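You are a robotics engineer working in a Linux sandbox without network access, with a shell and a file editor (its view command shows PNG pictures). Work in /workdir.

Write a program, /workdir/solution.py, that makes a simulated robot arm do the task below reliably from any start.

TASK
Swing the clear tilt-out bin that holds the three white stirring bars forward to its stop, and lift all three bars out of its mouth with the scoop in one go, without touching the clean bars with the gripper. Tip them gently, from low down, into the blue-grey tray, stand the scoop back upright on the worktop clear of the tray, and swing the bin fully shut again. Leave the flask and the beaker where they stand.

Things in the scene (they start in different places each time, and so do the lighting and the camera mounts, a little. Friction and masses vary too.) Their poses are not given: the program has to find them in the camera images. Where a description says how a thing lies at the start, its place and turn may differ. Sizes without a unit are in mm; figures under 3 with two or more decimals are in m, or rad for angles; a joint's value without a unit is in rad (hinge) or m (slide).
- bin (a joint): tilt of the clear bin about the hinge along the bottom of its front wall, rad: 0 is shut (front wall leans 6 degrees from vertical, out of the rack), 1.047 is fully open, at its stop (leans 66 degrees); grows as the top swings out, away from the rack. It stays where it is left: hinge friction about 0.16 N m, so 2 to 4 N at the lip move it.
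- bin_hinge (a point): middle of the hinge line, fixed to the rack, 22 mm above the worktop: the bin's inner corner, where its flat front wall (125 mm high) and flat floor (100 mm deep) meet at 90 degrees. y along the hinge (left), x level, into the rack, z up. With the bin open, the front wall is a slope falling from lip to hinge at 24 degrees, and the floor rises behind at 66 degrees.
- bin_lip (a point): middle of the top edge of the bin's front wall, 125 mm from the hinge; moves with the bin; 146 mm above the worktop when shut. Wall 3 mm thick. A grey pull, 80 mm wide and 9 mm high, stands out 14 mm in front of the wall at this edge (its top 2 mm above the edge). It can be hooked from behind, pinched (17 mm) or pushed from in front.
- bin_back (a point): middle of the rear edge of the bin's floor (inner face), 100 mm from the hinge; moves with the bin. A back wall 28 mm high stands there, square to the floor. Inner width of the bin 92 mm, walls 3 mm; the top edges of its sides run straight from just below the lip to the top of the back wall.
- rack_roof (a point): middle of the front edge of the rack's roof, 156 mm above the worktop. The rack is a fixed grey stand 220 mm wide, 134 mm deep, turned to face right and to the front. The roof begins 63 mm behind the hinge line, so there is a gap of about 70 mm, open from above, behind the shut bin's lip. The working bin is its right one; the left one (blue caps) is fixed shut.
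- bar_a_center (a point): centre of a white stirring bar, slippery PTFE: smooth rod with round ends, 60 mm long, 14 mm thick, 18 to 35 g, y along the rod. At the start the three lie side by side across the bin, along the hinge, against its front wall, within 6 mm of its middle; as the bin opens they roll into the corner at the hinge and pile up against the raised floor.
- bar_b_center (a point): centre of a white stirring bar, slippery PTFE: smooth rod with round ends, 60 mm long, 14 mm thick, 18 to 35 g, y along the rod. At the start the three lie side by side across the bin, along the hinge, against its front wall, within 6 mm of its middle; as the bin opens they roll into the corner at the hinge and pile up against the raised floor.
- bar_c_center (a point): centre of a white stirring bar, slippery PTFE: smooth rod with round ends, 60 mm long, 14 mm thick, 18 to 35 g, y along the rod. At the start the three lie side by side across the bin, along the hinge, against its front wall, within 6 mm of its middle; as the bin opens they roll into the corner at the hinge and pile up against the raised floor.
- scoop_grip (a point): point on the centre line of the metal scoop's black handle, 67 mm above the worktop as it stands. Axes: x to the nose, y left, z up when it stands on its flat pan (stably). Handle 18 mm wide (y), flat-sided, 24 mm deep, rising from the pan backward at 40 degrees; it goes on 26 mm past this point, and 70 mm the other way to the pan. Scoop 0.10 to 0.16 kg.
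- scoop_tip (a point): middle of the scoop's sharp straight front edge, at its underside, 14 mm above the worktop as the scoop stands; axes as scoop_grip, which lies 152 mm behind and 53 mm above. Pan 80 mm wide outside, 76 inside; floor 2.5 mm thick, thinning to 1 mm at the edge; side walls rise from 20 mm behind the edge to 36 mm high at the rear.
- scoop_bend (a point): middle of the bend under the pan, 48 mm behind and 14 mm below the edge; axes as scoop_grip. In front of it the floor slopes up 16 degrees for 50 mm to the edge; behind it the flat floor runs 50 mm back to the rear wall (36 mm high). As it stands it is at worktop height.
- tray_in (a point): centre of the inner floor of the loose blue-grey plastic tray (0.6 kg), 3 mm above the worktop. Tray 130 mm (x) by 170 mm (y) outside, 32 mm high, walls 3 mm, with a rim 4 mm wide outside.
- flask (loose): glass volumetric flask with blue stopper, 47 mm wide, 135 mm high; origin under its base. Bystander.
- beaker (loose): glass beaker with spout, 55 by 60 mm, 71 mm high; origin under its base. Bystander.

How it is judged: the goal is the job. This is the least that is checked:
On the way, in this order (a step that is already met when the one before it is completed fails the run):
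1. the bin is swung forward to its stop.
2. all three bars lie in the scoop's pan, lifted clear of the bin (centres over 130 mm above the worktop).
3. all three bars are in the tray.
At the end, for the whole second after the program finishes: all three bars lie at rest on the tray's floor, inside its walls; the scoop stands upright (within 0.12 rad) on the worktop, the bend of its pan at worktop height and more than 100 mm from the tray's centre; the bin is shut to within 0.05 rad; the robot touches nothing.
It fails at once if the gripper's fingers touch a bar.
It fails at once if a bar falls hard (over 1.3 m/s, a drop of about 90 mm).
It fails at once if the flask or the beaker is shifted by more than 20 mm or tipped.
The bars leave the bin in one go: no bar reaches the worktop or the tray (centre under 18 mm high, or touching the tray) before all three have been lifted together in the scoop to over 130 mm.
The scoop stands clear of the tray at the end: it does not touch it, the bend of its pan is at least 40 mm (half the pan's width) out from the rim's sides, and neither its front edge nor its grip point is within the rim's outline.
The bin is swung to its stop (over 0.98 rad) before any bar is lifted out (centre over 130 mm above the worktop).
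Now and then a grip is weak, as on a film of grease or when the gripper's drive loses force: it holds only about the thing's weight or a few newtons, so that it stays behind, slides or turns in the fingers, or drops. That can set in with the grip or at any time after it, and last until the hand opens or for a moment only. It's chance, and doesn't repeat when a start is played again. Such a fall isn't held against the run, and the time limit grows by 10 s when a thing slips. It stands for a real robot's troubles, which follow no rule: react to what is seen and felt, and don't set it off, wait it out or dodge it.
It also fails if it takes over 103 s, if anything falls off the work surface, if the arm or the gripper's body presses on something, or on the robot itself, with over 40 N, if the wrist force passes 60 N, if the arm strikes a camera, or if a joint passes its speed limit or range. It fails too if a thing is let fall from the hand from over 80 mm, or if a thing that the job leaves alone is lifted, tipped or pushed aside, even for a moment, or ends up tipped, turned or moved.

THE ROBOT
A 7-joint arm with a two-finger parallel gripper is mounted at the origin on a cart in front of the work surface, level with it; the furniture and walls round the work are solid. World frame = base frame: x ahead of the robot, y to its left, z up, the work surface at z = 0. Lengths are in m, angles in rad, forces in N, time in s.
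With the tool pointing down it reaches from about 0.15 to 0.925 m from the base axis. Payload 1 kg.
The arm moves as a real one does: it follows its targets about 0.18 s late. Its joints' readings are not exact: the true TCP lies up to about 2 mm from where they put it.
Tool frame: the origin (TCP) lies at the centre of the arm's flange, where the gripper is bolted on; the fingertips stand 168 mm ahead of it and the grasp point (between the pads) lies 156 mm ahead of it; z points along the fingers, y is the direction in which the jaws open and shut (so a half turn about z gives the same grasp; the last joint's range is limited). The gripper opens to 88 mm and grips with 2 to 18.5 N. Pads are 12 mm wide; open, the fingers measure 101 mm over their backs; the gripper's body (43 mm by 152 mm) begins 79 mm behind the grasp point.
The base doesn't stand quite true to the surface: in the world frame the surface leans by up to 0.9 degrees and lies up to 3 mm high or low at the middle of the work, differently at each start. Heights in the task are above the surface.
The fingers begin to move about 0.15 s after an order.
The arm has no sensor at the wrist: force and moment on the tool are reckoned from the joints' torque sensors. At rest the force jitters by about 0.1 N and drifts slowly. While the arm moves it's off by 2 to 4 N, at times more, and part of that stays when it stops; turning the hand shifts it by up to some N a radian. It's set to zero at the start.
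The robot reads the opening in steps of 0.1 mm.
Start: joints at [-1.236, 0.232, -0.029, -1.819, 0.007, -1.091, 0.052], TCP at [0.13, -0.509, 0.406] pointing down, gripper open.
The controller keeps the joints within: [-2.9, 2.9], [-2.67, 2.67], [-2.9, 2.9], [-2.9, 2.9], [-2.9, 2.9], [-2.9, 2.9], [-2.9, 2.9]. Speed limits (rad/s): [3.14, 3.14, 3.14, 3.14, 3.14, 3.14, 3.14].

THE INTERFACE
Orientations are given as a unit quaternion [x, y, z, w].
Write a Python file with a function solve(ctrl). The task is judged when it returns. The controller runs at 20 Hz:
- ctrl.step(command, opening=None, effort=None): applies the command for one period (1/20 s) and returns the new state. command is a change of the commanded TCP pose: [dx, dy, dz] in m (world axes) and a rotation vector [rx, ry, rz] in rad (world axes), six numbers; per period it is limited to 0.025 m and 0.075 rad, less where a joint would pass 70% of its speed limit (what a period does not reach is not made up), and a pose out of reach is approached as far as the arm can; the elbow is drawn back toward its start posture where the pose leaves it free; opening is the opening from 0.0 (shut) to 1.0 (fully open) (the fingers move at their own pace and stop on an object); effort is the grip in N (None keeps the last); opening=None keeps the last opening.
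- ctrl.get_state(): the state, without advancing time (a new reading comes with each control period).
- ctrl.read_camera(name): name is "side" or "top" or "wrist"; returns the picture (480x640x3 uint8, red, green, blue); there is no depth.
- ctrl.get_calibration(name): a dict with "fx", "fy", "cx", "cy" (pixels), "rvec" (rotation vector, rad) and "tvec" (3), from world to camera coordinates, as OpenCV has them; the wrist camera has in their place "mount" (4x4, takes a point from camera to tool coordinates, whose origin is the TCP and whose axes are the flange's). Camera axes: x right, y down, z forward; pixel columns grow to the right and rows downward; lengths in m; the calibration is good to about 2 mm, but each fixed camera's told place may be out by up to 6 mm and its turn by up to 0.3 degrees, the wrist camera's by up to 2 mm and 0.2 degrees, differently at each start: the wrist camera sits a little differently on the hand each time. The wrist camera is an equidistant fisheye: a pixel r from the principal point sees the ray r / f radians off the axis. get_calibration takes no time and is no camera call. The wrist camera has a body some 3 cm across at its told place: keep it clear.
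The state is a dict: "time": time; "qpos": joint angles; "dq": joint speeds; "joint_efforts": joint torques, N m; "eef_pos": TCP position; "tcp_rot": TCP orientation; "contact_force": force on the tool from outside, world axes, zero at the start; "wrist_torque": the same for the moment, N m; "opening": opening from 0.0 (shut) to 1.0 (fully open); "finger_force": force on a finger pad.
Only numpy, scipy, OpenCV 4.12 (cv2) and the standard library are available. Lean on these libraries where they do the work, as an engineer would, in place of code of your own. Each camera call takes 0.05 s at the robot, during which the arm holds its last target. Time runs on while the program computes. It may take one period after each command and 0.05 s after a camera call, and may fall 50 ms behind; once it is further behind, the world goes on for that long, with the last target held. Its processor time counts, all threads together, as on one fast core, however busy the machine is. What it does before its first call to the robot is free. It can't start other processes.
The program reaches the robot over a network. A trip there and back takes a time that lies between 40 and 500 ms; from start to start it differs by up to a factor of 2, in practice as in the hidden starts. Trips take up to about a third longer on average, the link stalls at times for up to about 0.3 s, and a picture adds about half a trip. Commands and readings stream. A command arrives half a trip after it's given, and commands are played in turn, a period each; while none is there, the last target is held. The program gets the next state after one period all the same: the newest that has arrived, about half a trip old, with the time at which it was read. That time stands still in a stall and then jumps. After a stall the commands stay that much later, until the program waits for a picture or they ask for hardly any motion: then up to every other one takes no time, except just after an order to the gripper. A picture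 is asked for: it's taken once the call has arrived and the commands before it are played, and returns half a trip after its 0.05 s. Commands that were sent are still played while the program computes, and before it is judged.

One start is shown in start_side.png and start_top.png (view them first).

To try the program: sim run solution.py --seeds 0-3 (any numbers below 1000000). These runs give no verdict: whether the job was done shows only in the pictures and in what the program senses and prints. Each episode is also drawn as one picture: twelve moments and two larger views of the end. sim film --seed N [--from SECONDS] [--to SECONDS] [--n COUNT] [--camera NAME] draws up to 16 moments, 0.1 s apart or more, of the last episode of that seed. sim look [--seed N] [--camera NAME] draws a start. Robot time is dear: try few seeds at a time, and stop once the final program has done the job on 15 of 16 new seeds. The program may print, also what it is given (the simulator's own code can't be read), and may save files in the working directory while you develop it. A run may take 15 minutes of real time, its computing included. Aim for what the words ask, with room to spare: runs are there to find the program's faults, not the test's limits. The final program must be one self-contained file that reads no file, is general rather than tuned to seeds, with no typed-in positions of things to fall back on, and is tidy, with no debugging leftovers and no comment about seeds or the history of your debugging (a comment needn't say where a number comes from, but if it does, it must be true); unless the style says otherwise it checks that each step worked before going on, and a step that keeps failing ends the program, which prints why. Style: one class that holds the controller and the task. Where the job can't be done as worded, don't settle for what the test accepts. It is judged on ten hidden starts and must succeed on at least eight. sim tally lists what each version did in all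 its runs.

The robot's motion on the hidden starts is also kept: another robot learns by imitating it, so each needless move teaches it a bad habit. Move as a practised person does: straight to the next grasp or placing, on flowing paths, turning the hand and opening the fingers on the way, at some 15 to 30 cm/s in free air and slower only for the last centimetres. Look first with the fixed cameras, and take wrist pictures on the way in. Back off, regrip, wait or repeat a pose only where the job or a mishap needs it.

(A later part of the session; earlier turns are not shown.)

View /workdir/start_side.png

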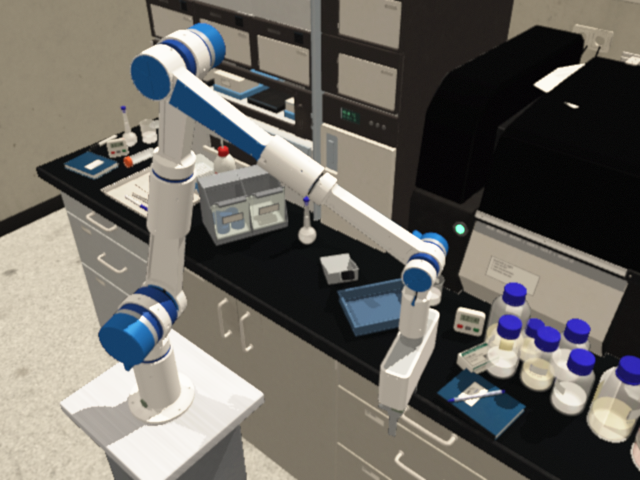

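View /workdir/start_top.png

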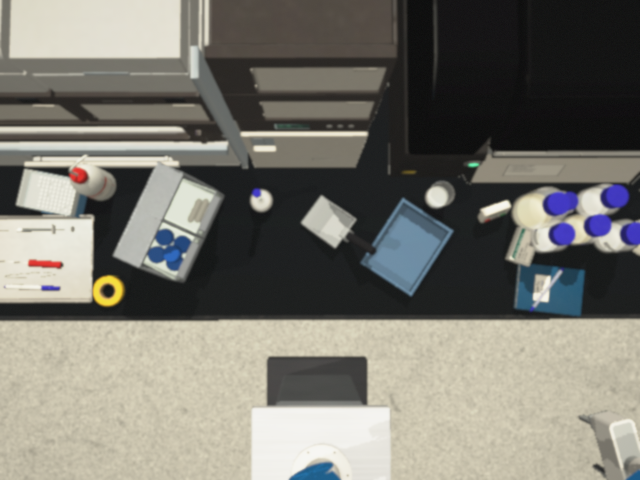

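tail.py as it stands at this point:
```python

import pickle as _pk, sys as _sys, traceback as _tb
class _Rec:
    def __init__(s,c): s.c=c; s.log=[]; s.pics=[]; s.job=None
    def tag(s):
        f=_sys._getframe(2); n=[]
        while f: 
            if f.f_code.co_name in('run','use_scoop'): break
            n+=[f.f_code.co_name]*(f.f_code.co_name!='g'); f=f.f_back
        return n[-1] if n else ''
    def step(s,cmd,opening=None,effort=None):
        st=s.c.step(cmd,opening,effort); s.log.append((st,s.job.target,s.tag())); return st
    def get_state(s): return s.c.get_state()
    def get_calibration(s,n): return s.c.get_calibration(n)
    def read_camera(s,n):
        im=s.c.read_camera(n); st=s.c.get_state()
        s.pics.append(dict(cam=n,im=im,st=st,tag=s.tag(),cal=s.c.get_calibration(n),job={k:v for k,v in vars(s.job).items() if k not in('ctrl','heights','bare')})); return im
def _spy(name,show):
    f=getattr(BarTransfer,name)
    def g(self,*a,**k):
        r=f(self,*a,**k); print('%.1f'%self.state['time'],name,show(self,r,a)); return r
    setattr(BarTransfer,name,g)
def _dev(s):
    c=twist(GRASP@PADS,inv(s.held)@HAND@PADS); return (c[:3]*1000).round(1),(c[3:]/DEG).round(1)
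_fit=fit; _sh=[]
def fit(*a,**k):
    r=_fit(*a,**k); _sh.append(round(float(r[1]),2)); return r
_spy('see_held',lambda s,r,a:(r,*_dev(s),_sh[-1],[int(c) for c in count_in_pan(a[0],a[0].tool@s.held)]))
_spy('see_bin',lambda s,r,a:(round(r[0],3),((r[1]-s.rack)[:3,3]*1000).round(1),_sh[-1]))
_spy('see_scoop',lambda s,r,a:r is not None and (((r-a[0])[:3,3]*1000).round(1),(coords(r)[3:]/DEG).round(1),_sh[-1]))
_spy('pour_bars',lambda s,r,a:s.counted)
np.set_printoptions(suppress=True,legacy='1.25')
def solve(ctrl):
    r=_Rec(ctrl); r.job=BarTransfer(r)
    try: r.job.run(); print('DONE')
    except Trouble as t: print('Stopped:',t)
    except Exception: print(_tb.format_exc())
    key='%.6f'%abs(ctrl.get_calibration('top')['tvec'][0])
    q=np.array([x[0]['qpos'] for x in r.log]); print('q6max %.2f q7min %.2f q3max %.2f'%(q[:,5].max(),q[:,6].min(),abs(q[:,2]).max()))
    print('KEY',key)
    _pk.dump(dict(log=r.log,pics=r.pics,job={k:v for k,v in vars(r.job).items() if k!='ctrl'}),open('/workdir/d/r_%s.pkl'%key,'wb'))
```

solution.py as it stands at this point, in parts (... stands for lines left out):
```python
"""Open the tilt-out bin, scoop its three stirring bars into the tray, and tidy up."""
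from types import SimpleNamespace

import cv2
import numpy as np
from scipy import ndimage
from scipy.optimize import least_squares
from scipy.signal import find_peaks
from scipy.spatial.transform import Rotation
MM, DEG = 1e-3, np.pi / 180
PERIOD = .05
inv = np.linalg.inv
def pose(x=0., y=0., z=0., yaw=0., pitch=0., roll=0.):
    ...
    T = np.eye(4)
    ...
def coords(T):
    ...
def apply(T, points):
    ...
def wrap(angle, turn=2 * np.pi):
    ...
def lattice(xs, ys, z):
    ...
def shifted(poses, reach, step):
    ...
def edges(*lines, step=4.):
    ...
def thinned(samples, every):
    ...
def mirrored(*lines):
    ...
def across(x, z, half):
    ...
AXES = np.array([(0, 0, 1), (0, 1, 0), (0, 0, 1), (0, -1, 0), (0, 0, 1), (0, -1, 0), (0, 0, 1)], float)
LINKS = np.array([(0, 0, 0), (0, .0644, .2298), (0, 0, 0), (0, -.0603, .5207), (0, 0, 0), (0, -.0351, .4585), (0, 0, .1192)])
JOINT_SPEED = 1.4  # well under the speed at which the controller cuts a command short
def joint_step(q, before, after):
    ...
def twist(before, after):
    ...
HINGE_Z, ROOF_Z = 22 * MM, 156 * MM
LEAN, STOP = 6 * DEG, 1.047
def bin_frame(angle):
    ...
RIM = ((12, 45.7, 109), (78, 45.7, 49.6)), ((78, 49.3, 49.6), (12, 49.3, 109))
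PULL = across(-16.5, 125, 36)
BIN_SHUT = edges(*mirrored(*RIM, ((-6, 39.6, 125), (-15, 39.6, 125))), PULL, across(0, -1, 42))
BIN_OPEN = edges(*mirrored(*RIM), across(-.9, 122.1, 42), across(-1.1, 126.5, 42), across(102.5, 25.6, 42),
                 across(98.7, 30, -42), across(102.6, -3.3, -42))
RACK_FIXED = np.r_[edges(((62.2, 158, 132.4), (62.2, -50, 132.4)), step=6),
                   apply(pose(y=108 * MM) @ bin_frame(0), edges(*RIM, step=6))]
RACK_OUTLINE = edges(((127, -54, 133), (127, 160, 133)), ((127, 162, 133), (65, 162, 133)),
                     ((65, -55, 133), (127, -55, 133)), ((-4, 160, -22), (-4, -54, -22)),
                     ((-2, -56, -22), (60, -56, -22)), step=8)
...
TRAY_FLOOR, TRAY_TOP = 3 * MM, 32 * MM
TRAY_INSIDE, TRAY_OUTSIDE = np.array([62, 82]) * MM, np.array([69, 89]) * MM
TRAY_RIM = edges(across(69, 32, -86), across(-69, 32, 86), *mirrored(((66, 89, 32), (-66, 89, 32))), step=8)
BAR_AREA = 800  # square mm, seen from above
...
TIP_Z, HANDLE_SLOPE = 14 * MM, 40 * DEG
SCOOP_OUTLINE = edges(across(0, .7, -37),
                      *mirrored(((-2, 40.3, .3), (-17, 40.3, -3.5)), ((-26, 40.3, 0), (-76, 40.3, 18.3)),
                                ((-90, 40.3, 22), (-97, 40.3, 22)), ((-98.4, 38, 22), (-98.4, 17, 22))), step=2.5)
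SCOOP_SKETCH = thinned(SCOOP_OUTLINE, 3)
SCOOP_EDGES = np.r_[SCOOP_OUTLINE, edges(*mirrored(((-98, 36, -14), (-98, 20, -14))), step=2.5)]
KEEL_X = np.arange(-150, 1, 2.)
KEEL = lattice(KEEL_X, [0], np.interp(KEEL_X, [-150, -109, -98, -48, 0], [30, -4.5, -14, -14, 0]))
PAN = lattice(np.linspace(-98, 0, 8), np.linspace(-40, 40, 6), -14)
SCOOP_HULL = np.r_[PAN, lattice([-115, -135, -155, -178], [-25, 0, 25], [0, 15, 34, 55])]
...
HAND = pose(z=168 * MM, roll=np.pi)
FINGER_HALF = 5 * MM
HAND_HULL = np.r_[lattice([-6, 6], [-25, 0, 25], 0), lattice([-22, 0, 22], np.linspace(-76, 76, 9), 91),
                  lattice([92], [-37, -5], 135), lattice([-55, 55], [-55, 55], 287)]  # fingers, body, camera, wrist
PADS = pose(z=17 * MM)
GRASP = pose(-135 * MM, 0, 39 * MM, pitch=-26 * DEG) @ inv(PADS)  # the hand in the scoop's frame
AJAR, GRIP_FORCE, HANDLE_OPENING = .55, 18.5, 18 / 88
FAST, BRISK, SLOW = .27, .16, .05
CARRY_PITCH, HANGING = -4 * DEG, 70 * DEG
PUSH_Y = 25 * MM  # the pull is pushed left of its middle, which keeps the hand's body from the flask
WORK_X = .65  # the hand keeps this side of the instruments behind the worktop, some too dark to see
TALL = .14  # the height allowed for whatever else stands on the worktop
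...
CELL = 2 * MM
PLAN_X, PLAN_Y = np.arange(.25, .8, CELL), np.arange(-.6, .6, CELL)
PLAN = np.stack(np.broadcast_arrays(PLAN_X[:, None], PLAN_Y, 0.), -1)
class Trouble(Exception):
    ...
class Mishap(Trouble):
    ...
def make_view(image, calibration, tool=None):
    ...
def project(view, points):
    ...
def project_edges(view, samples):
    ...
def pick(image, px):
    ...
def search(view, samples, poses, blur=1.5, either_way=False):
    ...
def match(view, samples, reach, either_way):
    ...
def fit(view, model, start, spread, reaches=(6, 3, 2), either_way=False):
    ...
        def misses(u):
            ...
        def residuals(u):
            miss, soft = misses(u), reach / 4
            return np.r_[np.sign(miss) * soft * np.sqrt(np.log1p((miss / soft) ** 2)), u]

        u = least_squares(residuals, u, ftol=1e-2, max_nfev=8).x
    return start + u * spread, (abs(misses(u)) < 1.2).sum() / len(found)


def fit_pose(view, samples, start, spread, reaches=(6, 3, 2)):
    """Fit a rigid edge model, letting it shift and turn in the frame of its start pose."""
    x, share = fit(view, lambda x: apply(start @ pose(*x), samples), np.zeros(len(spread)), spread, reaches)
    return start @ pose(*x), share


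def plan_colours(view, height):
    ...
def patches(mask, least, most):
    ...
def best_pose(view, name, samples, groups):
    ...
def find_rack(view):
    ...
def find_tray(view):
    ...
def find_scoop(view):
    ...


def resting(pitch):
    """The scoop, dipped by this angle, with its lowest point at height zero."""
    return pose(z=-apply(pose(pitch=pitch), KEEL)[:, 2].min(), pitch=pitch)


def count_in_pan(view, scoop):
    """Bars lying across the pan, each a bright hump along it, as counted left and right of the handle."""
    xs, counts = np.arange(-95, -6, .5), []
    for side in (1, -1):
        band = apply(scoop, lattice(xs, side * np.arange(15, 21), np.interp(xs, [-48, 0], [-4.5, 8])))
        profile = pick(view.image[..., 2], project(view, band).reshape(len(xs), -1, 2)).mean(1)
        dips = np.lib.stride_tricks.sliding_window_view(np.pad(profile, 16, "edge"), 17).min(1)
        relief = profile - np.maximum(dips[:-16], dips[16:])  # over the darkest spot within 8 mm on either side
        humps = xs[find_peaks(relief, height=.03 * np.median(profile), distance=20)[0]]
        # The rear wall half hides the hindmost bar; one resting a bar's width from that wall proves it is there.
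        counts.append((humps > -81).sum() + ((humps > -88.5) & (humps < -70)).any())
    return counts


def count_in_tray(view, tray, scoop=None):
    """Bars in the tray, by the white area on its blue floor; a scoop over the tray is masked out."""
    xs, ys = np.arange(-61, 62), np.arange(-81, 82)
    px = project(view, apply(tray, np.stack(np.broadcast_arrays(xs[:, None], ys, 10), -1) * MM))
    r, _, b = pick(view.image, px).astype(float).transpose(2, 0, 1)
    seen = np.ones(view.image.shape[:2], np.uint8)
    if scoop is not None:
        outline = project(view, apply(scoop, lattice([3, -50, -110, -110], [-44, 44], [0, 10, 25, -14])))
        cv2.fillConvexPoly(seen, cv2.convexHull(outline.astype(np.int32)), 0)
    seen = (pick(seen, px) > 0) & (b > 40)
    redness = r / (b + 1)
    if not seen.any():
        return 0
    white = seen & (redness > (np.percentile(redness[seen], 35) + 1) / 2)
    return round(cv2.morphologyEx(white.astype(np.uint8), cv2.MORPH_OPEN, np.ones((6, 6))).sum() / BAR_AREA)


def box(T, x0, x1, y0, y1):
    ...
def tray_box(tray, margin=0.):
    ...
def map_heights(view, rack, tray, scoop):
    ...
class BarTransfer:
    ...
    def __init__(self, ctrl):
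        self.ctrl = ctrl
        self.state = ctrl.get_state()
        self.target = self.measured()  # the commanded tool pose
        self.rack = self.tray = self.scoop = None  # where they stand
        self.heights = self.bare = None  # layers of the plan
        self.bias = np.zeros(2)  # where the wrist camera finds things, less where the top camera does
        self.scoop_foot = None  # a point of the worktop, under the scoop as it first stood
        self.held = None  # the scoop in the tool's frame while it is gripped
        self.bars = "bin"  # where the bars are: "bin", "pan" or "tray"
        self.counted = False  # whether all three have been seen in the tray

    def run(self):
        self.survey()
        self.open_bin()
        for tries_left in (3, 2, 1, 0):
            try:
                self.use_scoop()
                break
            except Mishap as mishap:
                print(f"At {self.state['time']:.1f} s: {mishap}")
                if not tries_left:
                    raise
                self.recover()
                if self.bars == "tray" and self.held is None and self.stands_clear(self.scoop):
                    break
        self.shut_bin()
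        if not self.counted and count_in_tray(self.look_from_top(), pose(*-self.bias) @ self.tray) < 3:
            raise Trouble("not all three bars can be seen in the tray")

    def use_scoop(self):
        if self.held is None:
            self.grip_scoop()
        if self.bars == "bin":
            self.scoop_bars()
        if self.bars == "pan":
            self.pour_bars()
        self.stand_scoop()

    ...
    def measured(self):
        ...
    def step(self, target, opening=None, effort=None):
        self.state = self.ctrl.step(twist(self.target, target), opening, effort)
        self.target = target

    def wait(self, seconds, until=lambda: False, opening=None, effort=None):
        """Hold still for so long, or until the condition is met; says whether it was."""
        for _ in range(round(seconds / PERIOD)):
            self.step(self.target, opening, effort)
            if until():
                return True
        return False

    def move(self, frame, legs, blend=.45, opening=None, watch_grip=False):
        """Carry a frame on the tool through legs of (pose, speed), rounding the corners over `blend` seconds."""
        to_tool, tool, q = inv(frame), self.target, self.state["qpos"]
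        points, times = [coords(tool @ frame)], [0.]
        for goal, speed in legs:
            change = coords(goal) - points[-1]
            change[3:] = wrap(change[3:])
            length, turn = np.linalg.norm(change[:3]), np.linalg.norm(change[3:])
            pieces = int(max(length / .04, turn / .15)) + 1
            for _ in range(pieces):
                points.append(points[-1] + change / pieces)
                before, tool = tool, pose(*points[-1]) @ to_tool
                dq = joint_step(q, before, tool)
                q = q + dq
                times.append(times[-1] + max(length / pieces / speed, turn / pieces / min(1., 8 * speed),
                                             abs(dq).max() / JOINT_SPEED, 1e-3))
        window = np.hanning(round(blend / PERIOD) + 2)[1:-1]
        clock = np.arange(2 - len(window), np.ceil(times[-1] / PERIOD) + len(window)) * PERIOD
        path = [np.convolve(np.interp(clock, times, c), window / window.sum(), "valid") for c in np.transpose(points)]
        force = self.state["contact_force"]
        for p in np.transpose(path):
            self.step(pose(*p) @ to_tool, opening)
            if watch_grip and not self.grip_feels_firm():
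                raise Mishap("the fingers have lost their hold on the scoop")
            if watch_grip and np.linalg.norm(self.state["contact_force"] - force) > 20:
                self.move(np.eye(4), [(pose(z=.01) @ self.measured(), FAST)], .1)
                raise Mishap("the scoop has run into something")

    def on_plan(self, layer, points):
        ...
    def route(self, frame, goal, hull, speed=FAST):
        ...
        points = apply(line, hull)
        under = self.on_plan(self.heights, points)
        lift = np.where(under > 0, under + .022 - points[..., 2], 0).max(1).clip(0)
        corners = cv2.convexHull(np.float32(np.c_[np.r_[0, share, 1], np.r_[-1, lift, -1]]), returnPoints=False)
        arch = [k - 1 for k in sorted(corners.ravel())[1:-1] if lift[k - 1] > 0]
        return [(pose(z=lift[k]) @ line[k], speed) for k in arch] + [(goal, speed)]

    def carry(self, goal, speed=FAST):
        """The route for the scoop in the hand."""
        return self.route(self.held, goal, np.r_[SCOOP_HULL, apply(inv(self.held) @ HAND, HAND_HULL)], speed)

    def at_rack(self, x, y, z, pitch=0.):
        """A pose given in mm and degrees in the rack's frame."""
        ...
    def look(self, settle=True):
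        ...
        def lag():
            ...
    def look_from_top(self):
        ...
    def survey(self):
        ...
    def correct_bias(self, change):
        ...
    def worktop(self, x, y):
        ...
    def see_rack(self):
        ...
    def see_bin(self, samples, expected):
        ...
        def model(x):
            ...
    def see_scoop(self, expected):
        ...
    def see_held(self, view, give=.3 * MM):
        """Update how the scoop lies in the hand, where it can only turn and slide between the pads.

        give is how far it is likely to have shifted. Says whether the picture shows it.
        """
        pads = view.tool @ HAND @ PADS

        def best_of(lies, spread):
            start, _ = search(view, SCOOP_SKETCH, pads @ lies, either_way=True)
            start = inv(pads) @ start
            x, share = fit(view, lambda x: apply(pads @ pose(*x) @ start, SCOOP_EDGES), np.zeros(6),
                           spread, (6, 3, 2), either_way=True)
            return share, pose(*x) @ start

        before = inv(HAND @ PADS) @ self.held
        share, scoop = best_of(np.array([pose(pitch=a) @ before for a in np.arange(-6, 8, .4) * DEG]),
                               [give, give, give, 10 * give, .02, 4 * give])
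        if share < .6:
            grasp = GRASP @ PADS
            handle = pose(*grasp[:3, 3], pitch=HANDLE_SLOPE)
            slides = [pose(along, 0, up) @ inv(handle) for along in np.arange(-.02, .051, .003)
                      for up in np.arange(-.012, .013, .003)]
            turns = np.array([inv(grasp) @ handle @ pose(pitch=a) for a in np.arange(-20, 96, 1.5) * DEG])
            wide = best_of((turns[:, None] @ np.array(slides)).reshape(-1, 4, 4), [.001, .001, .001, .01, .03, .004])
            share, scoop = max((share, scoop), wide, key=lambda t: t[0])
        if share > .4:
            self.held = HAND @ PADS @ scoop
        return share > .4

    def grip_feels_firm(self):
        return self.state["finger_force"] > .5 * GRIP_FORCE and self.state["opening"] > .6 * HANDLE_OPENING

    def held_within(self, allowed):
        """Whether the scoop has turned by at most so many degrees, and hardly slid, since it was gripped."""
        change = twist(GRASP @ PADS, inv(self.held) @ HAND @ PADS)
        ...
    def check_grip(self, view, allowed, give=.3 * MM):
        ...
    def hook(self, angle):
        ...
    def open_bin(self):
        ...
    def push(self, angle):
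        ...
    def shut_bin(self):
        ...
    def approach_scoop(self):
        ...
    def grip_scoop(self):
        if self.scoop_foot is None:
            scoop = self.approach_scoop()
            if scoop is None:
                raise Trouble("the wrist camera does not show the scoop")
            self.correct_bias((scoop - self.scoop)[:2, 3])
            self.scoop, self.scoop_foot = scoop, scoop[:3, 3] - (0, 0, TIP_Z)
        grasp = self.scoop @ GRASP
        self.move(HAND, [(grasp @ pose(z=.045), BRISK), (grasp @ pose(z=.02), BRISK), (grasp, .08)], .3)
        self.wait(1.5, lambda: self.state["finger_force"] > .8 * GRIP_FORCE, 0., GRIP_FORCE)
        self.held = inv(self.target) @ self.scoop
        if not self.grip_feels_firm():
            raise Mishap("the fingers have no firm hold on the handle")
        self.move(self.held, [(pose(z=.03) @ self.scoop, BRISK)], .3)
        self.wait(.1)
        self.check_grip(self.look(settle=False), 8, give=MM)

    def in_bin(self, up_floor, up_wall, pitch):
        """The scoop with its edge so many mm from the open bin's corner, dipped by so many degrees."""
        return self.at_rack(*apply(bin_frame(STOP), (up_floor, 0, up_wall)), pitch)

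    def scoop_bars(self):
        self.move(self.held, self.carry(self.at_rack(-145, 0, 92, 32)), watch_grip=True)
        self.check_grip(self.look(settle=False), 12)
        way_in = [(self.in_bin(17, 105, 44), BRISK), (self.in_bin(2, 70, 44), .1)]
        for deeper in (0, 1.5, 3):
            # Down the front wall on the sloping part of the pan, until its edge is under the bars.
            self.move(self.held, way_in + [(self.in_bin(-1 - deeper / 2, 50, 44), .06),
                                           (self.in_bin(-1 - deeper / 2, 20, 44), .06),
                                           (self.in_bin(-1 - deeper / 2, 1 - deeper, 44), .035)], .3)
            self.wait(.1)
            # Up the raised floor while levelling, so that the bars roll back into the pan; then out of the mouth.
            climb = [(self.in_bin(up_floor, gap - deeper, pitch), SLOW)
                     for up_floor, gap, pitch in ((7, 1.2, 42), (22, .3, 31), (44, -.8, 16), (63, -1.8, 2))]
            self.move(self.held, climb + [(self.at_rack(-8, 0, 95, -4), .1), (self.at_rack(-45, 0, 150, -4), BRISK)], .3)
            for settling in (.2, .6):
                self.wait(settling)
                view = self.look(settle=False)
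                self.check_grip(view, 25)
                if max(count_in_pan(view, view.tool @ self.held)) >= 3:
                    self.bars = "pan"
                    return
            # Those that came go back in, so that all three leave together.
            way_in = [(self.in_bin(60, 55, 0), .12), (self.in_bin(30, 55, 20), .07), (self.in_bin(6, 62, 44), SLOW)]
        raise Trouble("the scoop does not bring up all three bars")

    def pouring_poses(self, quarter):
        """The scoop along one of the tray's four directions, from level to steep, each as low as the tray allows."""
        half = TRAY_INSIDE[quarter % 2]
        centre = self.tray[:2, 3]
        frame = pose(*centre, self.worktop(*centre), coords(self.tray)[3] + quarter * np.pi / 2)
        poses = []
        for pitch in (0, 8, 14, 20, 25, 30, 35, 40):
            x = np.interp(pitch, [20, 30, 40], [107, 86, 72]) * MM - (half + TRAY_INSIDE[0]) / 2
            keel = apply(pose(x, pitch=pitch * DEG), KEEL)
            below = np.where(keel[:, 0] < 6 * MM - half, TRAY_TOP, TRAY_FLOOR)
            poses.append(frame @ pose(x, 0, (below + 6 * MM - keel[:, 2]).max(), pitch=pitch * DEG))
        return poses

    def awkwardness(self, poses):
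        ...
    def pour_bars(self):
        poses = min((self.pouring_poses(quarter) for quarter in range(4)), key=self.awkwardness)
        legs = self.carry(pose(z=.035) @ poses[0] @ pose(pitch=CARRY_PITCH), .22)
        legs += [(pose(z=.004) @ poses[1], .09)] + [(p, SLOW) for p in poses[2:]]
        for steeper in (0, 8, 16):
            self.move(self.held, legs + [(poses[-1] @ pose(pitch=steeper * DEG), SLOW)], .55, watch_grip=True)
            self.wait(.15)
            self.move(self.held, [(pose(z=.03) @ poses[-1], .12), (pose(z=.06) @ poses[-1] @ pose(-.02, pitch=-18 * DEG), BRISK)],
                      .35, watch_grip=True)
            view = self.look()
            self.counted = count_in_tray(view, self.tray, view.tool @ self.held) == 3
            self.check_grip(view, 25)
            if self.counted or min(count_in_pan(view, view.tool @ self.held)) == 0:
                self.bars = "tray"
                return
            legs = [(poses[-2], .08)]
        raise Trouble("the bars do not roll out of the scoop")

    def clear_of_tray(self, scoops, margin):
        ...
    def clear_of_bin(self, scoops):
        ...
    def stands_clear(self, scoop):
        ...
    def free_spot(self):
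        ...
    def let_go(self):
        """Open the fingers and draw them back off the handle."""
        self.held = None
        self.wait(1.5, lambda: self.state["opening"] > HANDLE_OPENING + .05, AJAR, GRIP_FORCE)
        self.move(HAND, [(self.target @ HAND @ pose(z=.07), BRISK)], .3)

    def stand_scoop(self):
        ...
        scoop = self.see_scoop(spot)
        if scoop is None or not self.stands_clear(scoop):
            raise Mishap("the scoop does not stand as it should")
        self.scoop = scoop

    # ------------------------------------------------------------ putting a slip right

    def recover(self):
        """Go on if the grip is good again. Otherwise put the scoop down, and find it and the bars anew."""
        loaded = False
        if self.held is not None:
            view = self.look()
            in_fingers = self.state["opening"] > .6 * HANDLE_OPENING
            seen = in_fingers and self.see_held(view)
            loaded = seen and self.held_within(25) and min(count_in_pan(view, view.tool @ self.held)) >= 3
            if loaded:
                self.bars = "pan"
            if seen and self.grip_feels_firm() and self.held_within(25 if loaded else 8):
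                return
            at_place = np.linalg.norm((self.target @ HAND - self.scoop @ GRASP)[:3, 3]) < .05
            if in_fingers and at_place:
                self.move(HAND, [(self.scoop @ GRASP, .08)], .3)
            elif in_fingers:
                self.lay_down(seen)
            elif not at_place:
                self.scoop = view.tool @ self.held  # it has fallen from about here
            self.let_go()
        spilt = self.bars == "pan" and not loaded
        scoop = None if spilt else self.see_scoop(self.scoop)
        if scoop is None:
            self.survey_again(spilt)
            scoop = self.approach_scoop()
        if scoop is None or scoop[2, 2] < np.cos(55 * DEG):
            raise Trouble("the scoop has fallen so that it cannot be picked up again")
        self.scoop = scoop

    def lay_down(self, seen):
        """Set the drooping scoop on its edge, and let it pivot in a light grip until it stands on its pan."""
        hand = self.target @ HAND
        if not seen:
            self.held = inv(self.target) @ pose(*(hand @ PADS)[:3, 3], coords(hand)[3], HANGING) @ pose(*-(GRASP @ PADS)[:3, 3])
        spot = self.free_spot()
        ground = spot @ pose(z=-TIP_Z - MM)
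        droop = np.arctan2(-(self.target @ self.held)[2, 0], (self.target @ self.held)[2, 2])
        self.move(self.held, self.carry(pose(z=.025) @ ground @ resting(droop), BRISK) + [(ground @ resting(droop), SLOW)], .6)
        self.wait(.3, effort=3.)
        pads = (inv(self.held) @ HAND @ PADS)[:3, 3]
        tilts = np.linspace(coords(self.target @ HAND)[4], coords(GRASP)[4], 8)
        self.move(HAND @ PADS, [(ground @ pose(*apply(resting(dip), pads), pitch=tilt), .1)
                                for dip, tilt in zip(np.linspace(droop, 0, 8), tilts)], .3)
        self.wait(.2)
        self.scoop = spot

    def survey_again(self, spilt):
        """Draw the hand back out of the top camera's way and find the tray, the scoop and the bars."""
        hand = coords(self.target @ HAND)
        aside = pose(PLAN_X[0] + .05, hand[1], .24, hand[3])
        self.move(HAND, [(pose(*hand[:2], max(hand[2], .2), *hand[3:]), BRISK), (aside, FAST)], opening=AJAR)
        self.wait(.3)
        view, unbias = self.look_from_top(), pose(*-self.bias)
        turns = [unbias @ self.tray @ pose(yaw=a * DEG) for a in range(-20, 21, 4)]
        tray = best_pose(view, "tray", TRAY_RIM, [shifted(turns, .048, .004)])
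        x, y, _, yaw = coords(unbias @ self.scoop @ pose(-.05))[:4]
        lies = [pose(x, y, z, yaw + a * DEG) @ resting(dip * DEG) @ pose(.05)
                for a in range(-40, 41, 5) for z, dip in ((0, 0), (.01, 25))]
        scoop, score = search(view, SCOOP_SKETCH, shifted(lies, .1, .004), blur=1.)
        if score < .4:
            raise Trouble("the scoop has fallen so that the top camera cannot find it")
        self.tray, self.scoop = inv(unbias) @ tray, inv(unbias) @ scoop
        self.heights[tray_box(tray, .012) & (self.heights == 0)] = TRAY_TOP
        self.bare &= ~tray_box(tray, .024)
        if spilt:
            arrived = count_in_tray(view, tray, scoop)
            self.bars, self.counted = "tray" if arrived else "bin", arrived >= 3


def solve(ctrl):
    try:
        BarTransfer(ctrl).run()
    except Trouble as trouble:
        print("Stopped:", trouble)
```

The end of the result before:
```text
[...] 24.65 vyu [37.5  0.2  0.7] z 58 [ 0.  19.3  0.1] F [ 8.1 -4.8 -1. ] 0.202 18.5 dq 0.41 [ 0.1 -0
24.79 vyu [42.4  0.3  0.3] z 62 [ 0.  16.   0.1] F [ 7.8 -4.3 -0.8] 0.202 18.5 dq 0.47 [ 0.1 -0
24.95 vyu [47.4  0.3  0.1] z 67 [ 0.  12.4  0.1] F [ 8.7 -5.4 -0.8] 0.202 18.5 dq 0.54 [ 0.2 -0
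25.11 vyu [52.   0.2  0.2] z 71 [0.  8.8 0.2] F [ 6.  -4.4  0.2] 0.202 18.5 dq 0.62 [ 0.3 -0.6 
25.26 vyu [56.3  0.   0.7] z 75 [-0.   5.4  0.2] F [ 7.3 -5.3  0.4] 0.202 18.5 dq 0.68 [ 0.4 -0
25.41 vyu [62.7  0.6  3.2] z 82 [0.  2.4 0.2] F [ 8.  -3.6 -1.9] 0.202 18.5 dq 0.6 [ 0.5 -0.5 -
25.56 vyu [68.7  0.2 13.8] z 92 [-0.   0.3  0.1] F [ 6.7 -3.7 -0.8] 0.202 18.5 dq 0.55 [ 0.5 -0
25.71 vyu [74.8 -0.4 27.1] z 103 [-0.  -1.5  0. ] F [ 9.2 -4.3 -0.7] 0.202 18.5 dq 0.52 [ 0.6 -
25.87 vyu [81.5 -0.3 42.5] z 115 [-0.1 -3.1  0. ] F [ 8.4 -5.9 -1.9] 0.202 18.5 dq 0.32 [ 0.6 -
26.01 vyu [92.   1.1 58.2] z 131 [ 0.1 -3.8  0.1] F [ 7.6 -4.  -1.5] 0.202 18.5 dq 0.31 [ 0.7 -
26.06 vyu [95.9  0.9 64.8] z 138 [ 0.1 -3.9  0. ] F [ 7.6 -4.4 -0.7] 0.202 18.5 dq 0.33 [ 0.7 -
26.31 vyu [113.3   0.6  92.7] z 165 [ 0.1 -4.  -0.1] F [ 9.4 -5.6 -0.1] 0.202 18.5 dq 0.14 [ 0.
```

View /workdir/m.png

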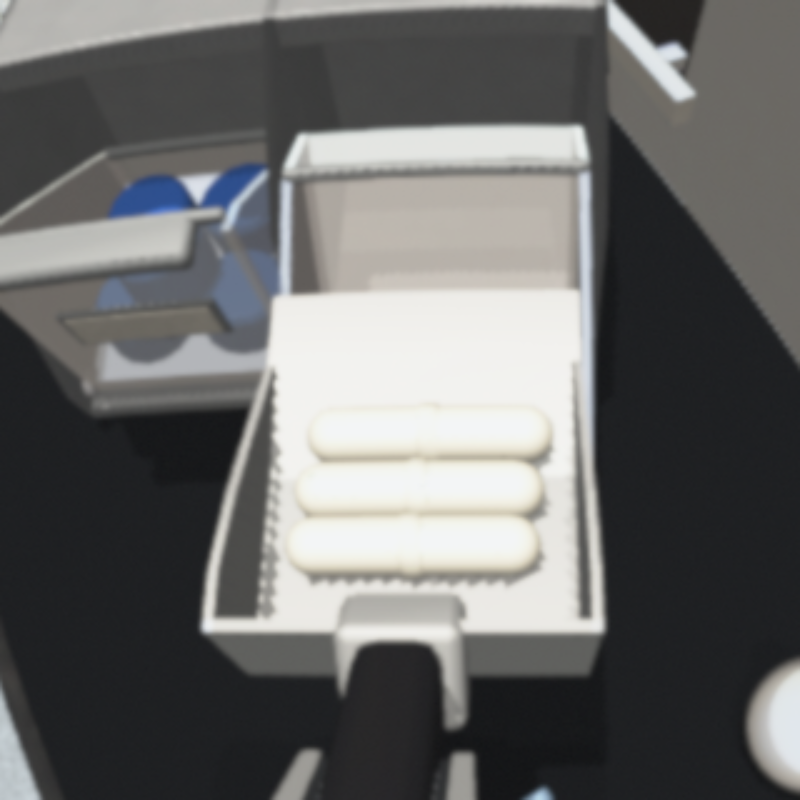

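```bash
cd /workdir; python3 - <<'E'
s=open('solution.py').read()
def rep(a,b):
    global s
    assert s.count(a)==1,(s.count(a),a); s=s.replace(a,b)
def cut(a,b,new):
    global s
    i=s.index(a); j=s.index(b,i); s=s[:i]+new+s[j:]
cut("def count_in_pan(","def count_in_tray(",'''def humps_in_pan(view, scoop):
    """Left and right of the pan's middle, how far behind its edge (mm) bars show as bright humps."""
    xs, humps = np.arange(-88, -6, .5), []
    for side in (1, -1):
        band = apply(scoop, lattice(xs, side * np.arange(8, 15), np.interp(xs, [-48, 0], [-4.5, 8])))
        profile = pick(view.image[..., 2], project(view, band).reshape(len(xs), -1, 2)).mean(1)
        dips = np.lib.stride_tricks.sliding_window_view(np.pad(profile, 16, "edge"), 17).min(1)
        relief = profile - np.maximum(dips[:-16], dips[16:])  # over the darkest spot within 8 mm on either side
        humps.append(-xs[find_peaks(relief, height=.02 * np.median(profile), distance=20)[0]])
    return humps


def three_in_pan(view, scoop):
    """Whether bars lie in the second and third place of a row against the rear wall, which hides the first."""
    return all((abs(side - place) < 5).any() for side in humps_in_pan(view, scoop) for place in (73, 58.5))


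def any_in_pan(view, scoop):
    left, right = humps_in_pan(view, scoop)
    return (abs(left[:, None] - right) < 5).any()


''')
cut("    def run(self):","    def use_scoop(",'''    def run(self):
        self.survey()
        self.open_bin()
        mishaps = 0
        while True:
            try:
                if mishaps:
                    self.recover()
                self.use_scoop()
                break
            except Mishap as mishap:
                print(f"At {self.state['time']:.1f} s: {mishap}")
                mishaps += 1
                if mishaps > 4:
                    raise
        self.shut_bin()
        if not self.counted and count_in_tray(self.look_from_top(), pose(*-self.bias) @ self.tray) < 3:
            raise Trouble("not all three bars can be seen in the tray")

''')
rep("""        if self.held is None:
            self.grip_scoop()
""","""        if self.held is None:
            if self.bars == "tray" and self.stands_clear(self.scoop):
                return
            self.grip_scoop()
""")
rep('''opening=None, watch_grip=False):
        """Carry a frame on the tool through legs of (pose, speed), rounding the corners over `blend` seconds."""''',
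'''opening=None, watch=None):
        """Carry a frame on the tool through legs of (pose, speed), rounding the corners over `blend` seconds.

        watch is a test of the grip: the move breaks off when it fails, or when the scoop meets something hard.
        """''')
rep("if watch_grip and not self.grip_feels_firm():","if watch and not watch():")
rep("if watch_grip and np.linalg","if watch and np.linalg")
s=s.replace("watch_grip=True","watch=self.grip_is_firm").replace("grip_feels_firm","grip_is_firm")
rep("""        self.target = target

    def wait""","""        self.target = target
        self.weak_for = 0 if self.grip_is_firm() else self.weak_for + PERIOD

    def wait""")
rep("""        self.bars = "bin"  #""","""        self.weak_for = 0.  # how long the grip has felt weak
        self.bars = "bin"  #""")
rep("""    def grip_is_firm(self):
        return self.state["finger_force"] > .5 * GRIP_FORCE and self.state["opening"] > .6 * HANDLE_OPENING
""","""    def handle_in_fingers(self):
        return self.state["opening"] > .6 * HANDLE_OPENING

    def grip_is_firm(self):
        return self.handle_in_fingers() and self.state["finger_force"] > .7 * GRIP_FORCE
""")
rep("        if share < .6:\n            grasp","        if share < .7:\n            grasp")
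rep("""        if share > .4:
            self.held = HAND @ PADS @ scoop
        return share > .4""","""        if share > .58:
            self.held = HAND @ PADS @ scoop
        return share > .58""")
rep("""        return self.route(self.held, goal, np.r_[SCOOP_HULL, apply(inv(self.held) @ HAND, HAND_HULL)], speed)""",
"""        return self.route(self.held, goal, np.r_[hull, apply(inv(self.held) @ HAND, HAND_HULL)], speed)""")
rep("def carry(self, goal, speed=FAST):","def carry(self, goal, speed=FAST, hull=SCOOP_HULL):")
rep("""        self.move(self.held, [(pose(z=.03) @ self.scoop, BRISK)], .3)
        self.wait(.1)
        self.check_grip(self.look(settle=False), 8, give=MM)
""","""        if not self.inside_bin(self.scoop):
            self.move(self.held, [(pose(z=.03) @ self.scoop, BRISK)], .3, watch=self.grip_is_firm)
            self.wait(.1)
            self.check_grip(self.look(settle=False), 8, give=MM)
""")
cut("    def scoop_bars(self):","    def pouring_poses(",'''    def inside_bin(self, scoop, below=.085):
        x, y, z = (inv(self.rack) @ scoop)[:3, 3]
        return x > -.118 and abs(y) < .03 and z < below

    def scoop_bars(self):
        deeper = 0.
        for _ in range(3):
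            mouth = self.at_rack(-145, 0, 92, 32)
            if self.inside_bin(self.target @ self.held):
                legs = [(self.in_bin(14, 50, 44), .07), (self.in_bin(26, 110, 44), .12), (mouth, BRISK)]
            else:
                legs = self.carry(mouth)
            self.move(self.held, legs, watch=self.grip_is_firm)
            self.check_grip(self.look(settle=False), 8, give=MM)

            # Down the front wall on the sloping part of the pan, until its edge is under the bars.
            self.move(self.held, [(self.in_bin(17, 105, 44), BRISK), (self.in_bin(2, 70, 44), .1),
                                  (self.in_bin(-1, 50, 44), .06), (self.in_bin(-1, 20, 44), .06),
                                  (self.in_bin(-1, 1.2 - deeper, 44), .035)], .3, watch=self.grip_is_firm)
            self.wait(.1)
            # Up the raised floor while levelling, so that the bars roll back into the pan; then out of the mouth.
            legs = [(self.in_bin(up_floor, gap - deeper, pitch), SLOW)
                    for up_floor, gap, pitch in ((7, 1.8, 42), (22, 1.1, 31), (44, .3, 16), (68, -.3, -2))]
            legs += [(self.at_rack(-8, 0, 95, -5), .1), (self.at_rack(-45, 0, 150, -5), BRISK)]
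            self.move(self.held, legs, .3, watch=lambda: self.weak_for < .25)
            if self.all_aboard():
                self.bars = "pan"
                return

            # Those that came go back in, so that all three leave together.
            self.move(self.held, [(self.in_bin(60, 55, 0), .12), (self.in_bin(30, 50, 20), .07),
                                  (self.in_bin(10, 45, 44), SLOW)], watch=self.grip_is_firm)
            if self.held_within(3):  # it has not been dragged round, so its edge fell short of the floor
                deeper += 1.2
        raise Trouble("the scoop does not bring up all three bars")

    def all_aboard(self):
        """Whether the lifted scoop holds three bars. If they do not lie in a row, it leans back to settle them."""
        for lean in (None, -7, -12):
            if lean is not None:
                self.move(self.held, [(self.at_rack(-45, 0, 155, lean), SLOW)], watch=self.grip_is_firm)
            self.wait(.2 if lean is None else .5)
            view = self.look(settle=False)
            self.check_grip(view, 25)
            if three_in_pan(view, view.tool @ self.held):
                return True
            if lean is not None and not any_in_pan(view, view.tool @ self.held):
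                break
        return False

''')
rep("if self.counted or min(count_in_pan(view, view.tool @ self.held)) == 0:","if self.counted or not any_in_pan(view, view.tool @ self.held):")
rep("""        self.held = None
        self.wait(1.5, lambda""","""        self.held = None
        self.wait(1.5, lambda""")
cut("    def recover(self):","def solve(",'''    def recover(self):
        """Go on if the grip is good again. Otherwise put the scoop down, and find it and the bars anew."""
        if self.held is not None:
            view = self.look()
            scoop = view.tool @ self.held
            if self.inside_bin(scoop, .085 if self.handle_in_fingers() else .2):
                if not self.grip_is_firm():
                    self.leave_in_bin()
                return
            seen = self.handle_in_fingers() and self.see_held(view)
            if seen and self.grip_is_firm():
                if self.bars != "bin" and self.held_within(25):
                    if self.bars == "tray" or any_in_pan(view, view.tool @ self.held):
                        return
                elif self.held_within(8) and not any_in_pan(view, view.tool @ self.held):
                    return
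            at_place = np.linalg.norm((self.target @ HAND - self.scoop @ GRASP)[:3, 3]) < .05
            if self.handle_in_fingers() and at_place:
                self.move(HAND, [(self.scoop @ GRASP, .08)], .3)
            elif self.handle_in_fingers():
                self.lay_down(seen)
            elif not at_place:
                self.scoop = scoop  # it has fallen from about here
            self.let_go()
        self.scoop = self.find_again()

    def leave_in_bin(self):
        """Rest the scoop on the bin's front wall, let go of it, and see how it has settled there."""
        rest = self.in_bin(4, 12, 35)
        if self.handle_in_fingers():
            self.move(self.held, [(rest, .07)], .3)
        self.held = None
        self.wait(1.5, lambda: self.state["opening"] > HANDLE_OPENING + .05, AJAR, GRIP_FORCE)
        self.move(HAND, [(rest @ GRASP @ pose(z=.06), BRISK)], .3)
        view = self.look()
        wall = self.at_rack(0, 0, 0, 90 - (LEAN + STOP) / DEG)
        lies = np.array([wall @ pose(-back, y) @ resting(dip * DEG) for back in np.arange(0, .05, .002)
                         for y in np.arange(-.006, .007, .002) for dip in range(0, 24, 2)])
        start, _ = search(view, SCOOP_OUTLINE, lies, either_way=True)
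        scoop, share = fit_pose(view, SCOOP_EDGES, start, [.001, .002, .001, .03, .02, .01], either_way=True)
        self.scoop = scoop if share > .45 else self.find_again()
        self.bars = "bin"

    def lay_down(self, seen):
        """Set the drooping scoop on its edge, and let it pivot in a light grip until it stands on its pan."""
        pads = coords(self.target @ HAND @ PADS)
        hanging = pose(*pads[:4], HANGING) @ pose(*-(GRASP @ PADS)[:3, 3])
        if not seen:
            self.held = inv(self.target) @ hanging
        scoop = self.target @ self.held
        droop = np.arctan2(-scoop[2, 0], scoop[2, 2])
        spot = self.free_spot()
        ground = spot @ pose(z=-TIP_Z - MM)
        hull = np.r_[SCOOP_HULL, apply(inv(scoop) @ hanging, PAN)]  # it may yet swing all the way down
        legs = self.carry(pose(z=.025) @ ground @ resting(droop), BRISK, hull) + [(ground @ resting(droop), SLOW)]
        self.move(self.held, legs, .6, watch=self.handle_in_fingers)
        self.wait(.3, effort=3.)
        between_pads = (inv(self.held) @ HAND @ PADS)[:3, 3]
        arc = zip(np.linspace(droop, 0, 8), np.linspace(pads[4], coords(GRASP)[4], 8))
        self.move(HAND @ PADS, [(ground @ pose(*apply(resting(dip), between_pads), pitch=tilt), .1) for dip, tilt in arc], .3)
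        self.wait(.2)
        self.scoop = spot

    def find_again(self):
        """The loose scoop's pose, with the hand left poised over it."""
        scoop = None if self.bars == "pan" else self.see_scoop(self.scoop)
        if scoop is None:
            self.survey_again()
            scoop = self.approach_scoop()
        if scoop is None or scoop[2, 2] < np.cos(55 * DEG):
            raise Trouble("the scoop has fallen so that it cannot be picked up again")
        return scoop

    def survey_again(self):
        """Draw the hand back out of the top camera's way and find the tray, the scoop and the bars."""
        hand = coords(self.target @ HAND)
        aside = pose(PLAN_X[0] + .05, hand[1], .24, hand[3])
        self.move(HAND, [(pose(*hand[:2], max(hand[2], .2), *hand[3:]), BRISK), (aside, FAST)], opening=AJAR)
        self.wait(.3)
        view, unbias = self.look_from_top(), pose(*-self.bias)
        tray = unbias @ self.tray
        with suppress(Trouble):  # the scoop may lie across it
            tray = find_tray(view)
        try:
            scoop = find_scoop(view)
        except Trouble:  # not on the dark worktop: look for its edges near where it fell
            x, y, _, yaw = coords(unbias @ self.scoop @ pose(-.05))[:4]
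            lies = [pose(x, y, z, yaw + turn * DEG) @ resting(dip * DEG) @ pose(.05)
                    for turn in range(-40, 41, 5) for z, dip in ((0, 0), (.01, 25))]
            scoop = best_pose(view, "fallen scoop", SCOOP_SKETCH, [shifted(lies, .1, .004)])
        self.tray, self.scoop = inv(unbias) @ tray, inv(unbias) @ scoop
        self.heights[tray_box(tray, .012) & (self.heights == 0)] = TRAY_TOP
        self.bare &= ~tray_box(tray, .024)
        if self.bars == "pan":
            arrived = count_in_tray(view, tray, scoop)
            self.bars, self.counted = "tray" if arrived else "bin", arrived == 3


''')
rep("def fit_pose(view, samples, start, spread, reaches=(6, 3, 2)):","def fit_pose(view, samples, start, spread, reaches=(6, 3, 2), either_way=False):")
rep("np.zeros(len(spread)), spread, reaches)","np.zeros(len(spread)), spread,\n                   reaches, either_way)")
rep("from types import","from contextlib import suppress\nfrom types import")
# a regripped scoop may still hold the bars
rep("""            self.check_grip(self.look(settle=False), 8, give=MM)

    def in_bin""","""            view = self.look(settle=False)
            self.check_grip(view, 8, give=MM)
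            if self.bars == "bin" and three_in_pan(view, view.tool @ self.held):
                self.bars = "pan"  # it was put down loaded

    def in_bin""")
rep("""                elif self.held_within(8) and not any_in_pan(view, view.tool @ self.held):
                    return
""","""                elif self.held_within(25) and (view.tool @ self.held)[2, 3] > .13 and three_in_pan(view, view.tool @ self.held):
                    self.bars = "pan"
                    return
                elif self.held_within(8):
                    return
""")
open('solution.py','w').write(s)
t=open('tail.py').read()
t=t.replace("[int(c) for c in count_in_pan(a[0],a[0].tool@s.held)]","three_in_pan(a[0],a[0].tool@s.held),bool(any_in_pan(a[0],a[0].tool@s.held))")
t=t.replace("np.set_printoptions(","_spy('leave_in_bin',lambda s,r,a:((coords(inv(s.rack)@s.scoop)*[1e3,1e3,1e3,57.3,57.3,57.3]).round(1),_sh[-1]))\nnp.set_printoptions(")
open('tail.py','w').write(t)
E
sed -n '/    def recover/,/    def leave_in_bin/p' solution.py
```

```text
    def recover(self):
        """Go on if the grip is good again. Otherwise put the scoop down, and find it and the bars anew."""
        if self.held is not None:
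            view = self.look()
            scoop = view.tool @ self.held
            if self.inside_bin(scoop, .085 if self.handle_in_fingers() else .2):
                if not self.grip_is_firm():
                    self.leave_in_bin()
                return
            seen = self.handle_in_fingers() and self.see_held(view)
            if seen and self.grip_is_firm():
                if self.bars != "bin" and self.held_within(25):
                    if self.bars == "tray" or any_in_pan(view, view.tool @ self.held):
                        return
                elif self.held_within(25) and (view.tool @ self.held)[2, 3] > .13 and three_in_pan(view, view.tool @ self.held):
                    self.bars = "pan"
                    return
                elif self.held_within(8):
                    return
            at_place = np.linalg.norm((self.target @ HAND - self.scoop @ GRASP)[:3, 3]) < .05
            if self.handle_in_fingers() and at_place:
                self.move(HAND, [(self.scoop @ GRASP, .08)], .3)
            elif self.handle_in_fingers():
                self.lay_down(seen)
            elif not at_place:
                self.scoop = scoop  # it has fallen from about here
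            self.let_go()
        self.scoop = self.find_again()

    def leave_in_bin(self):
```

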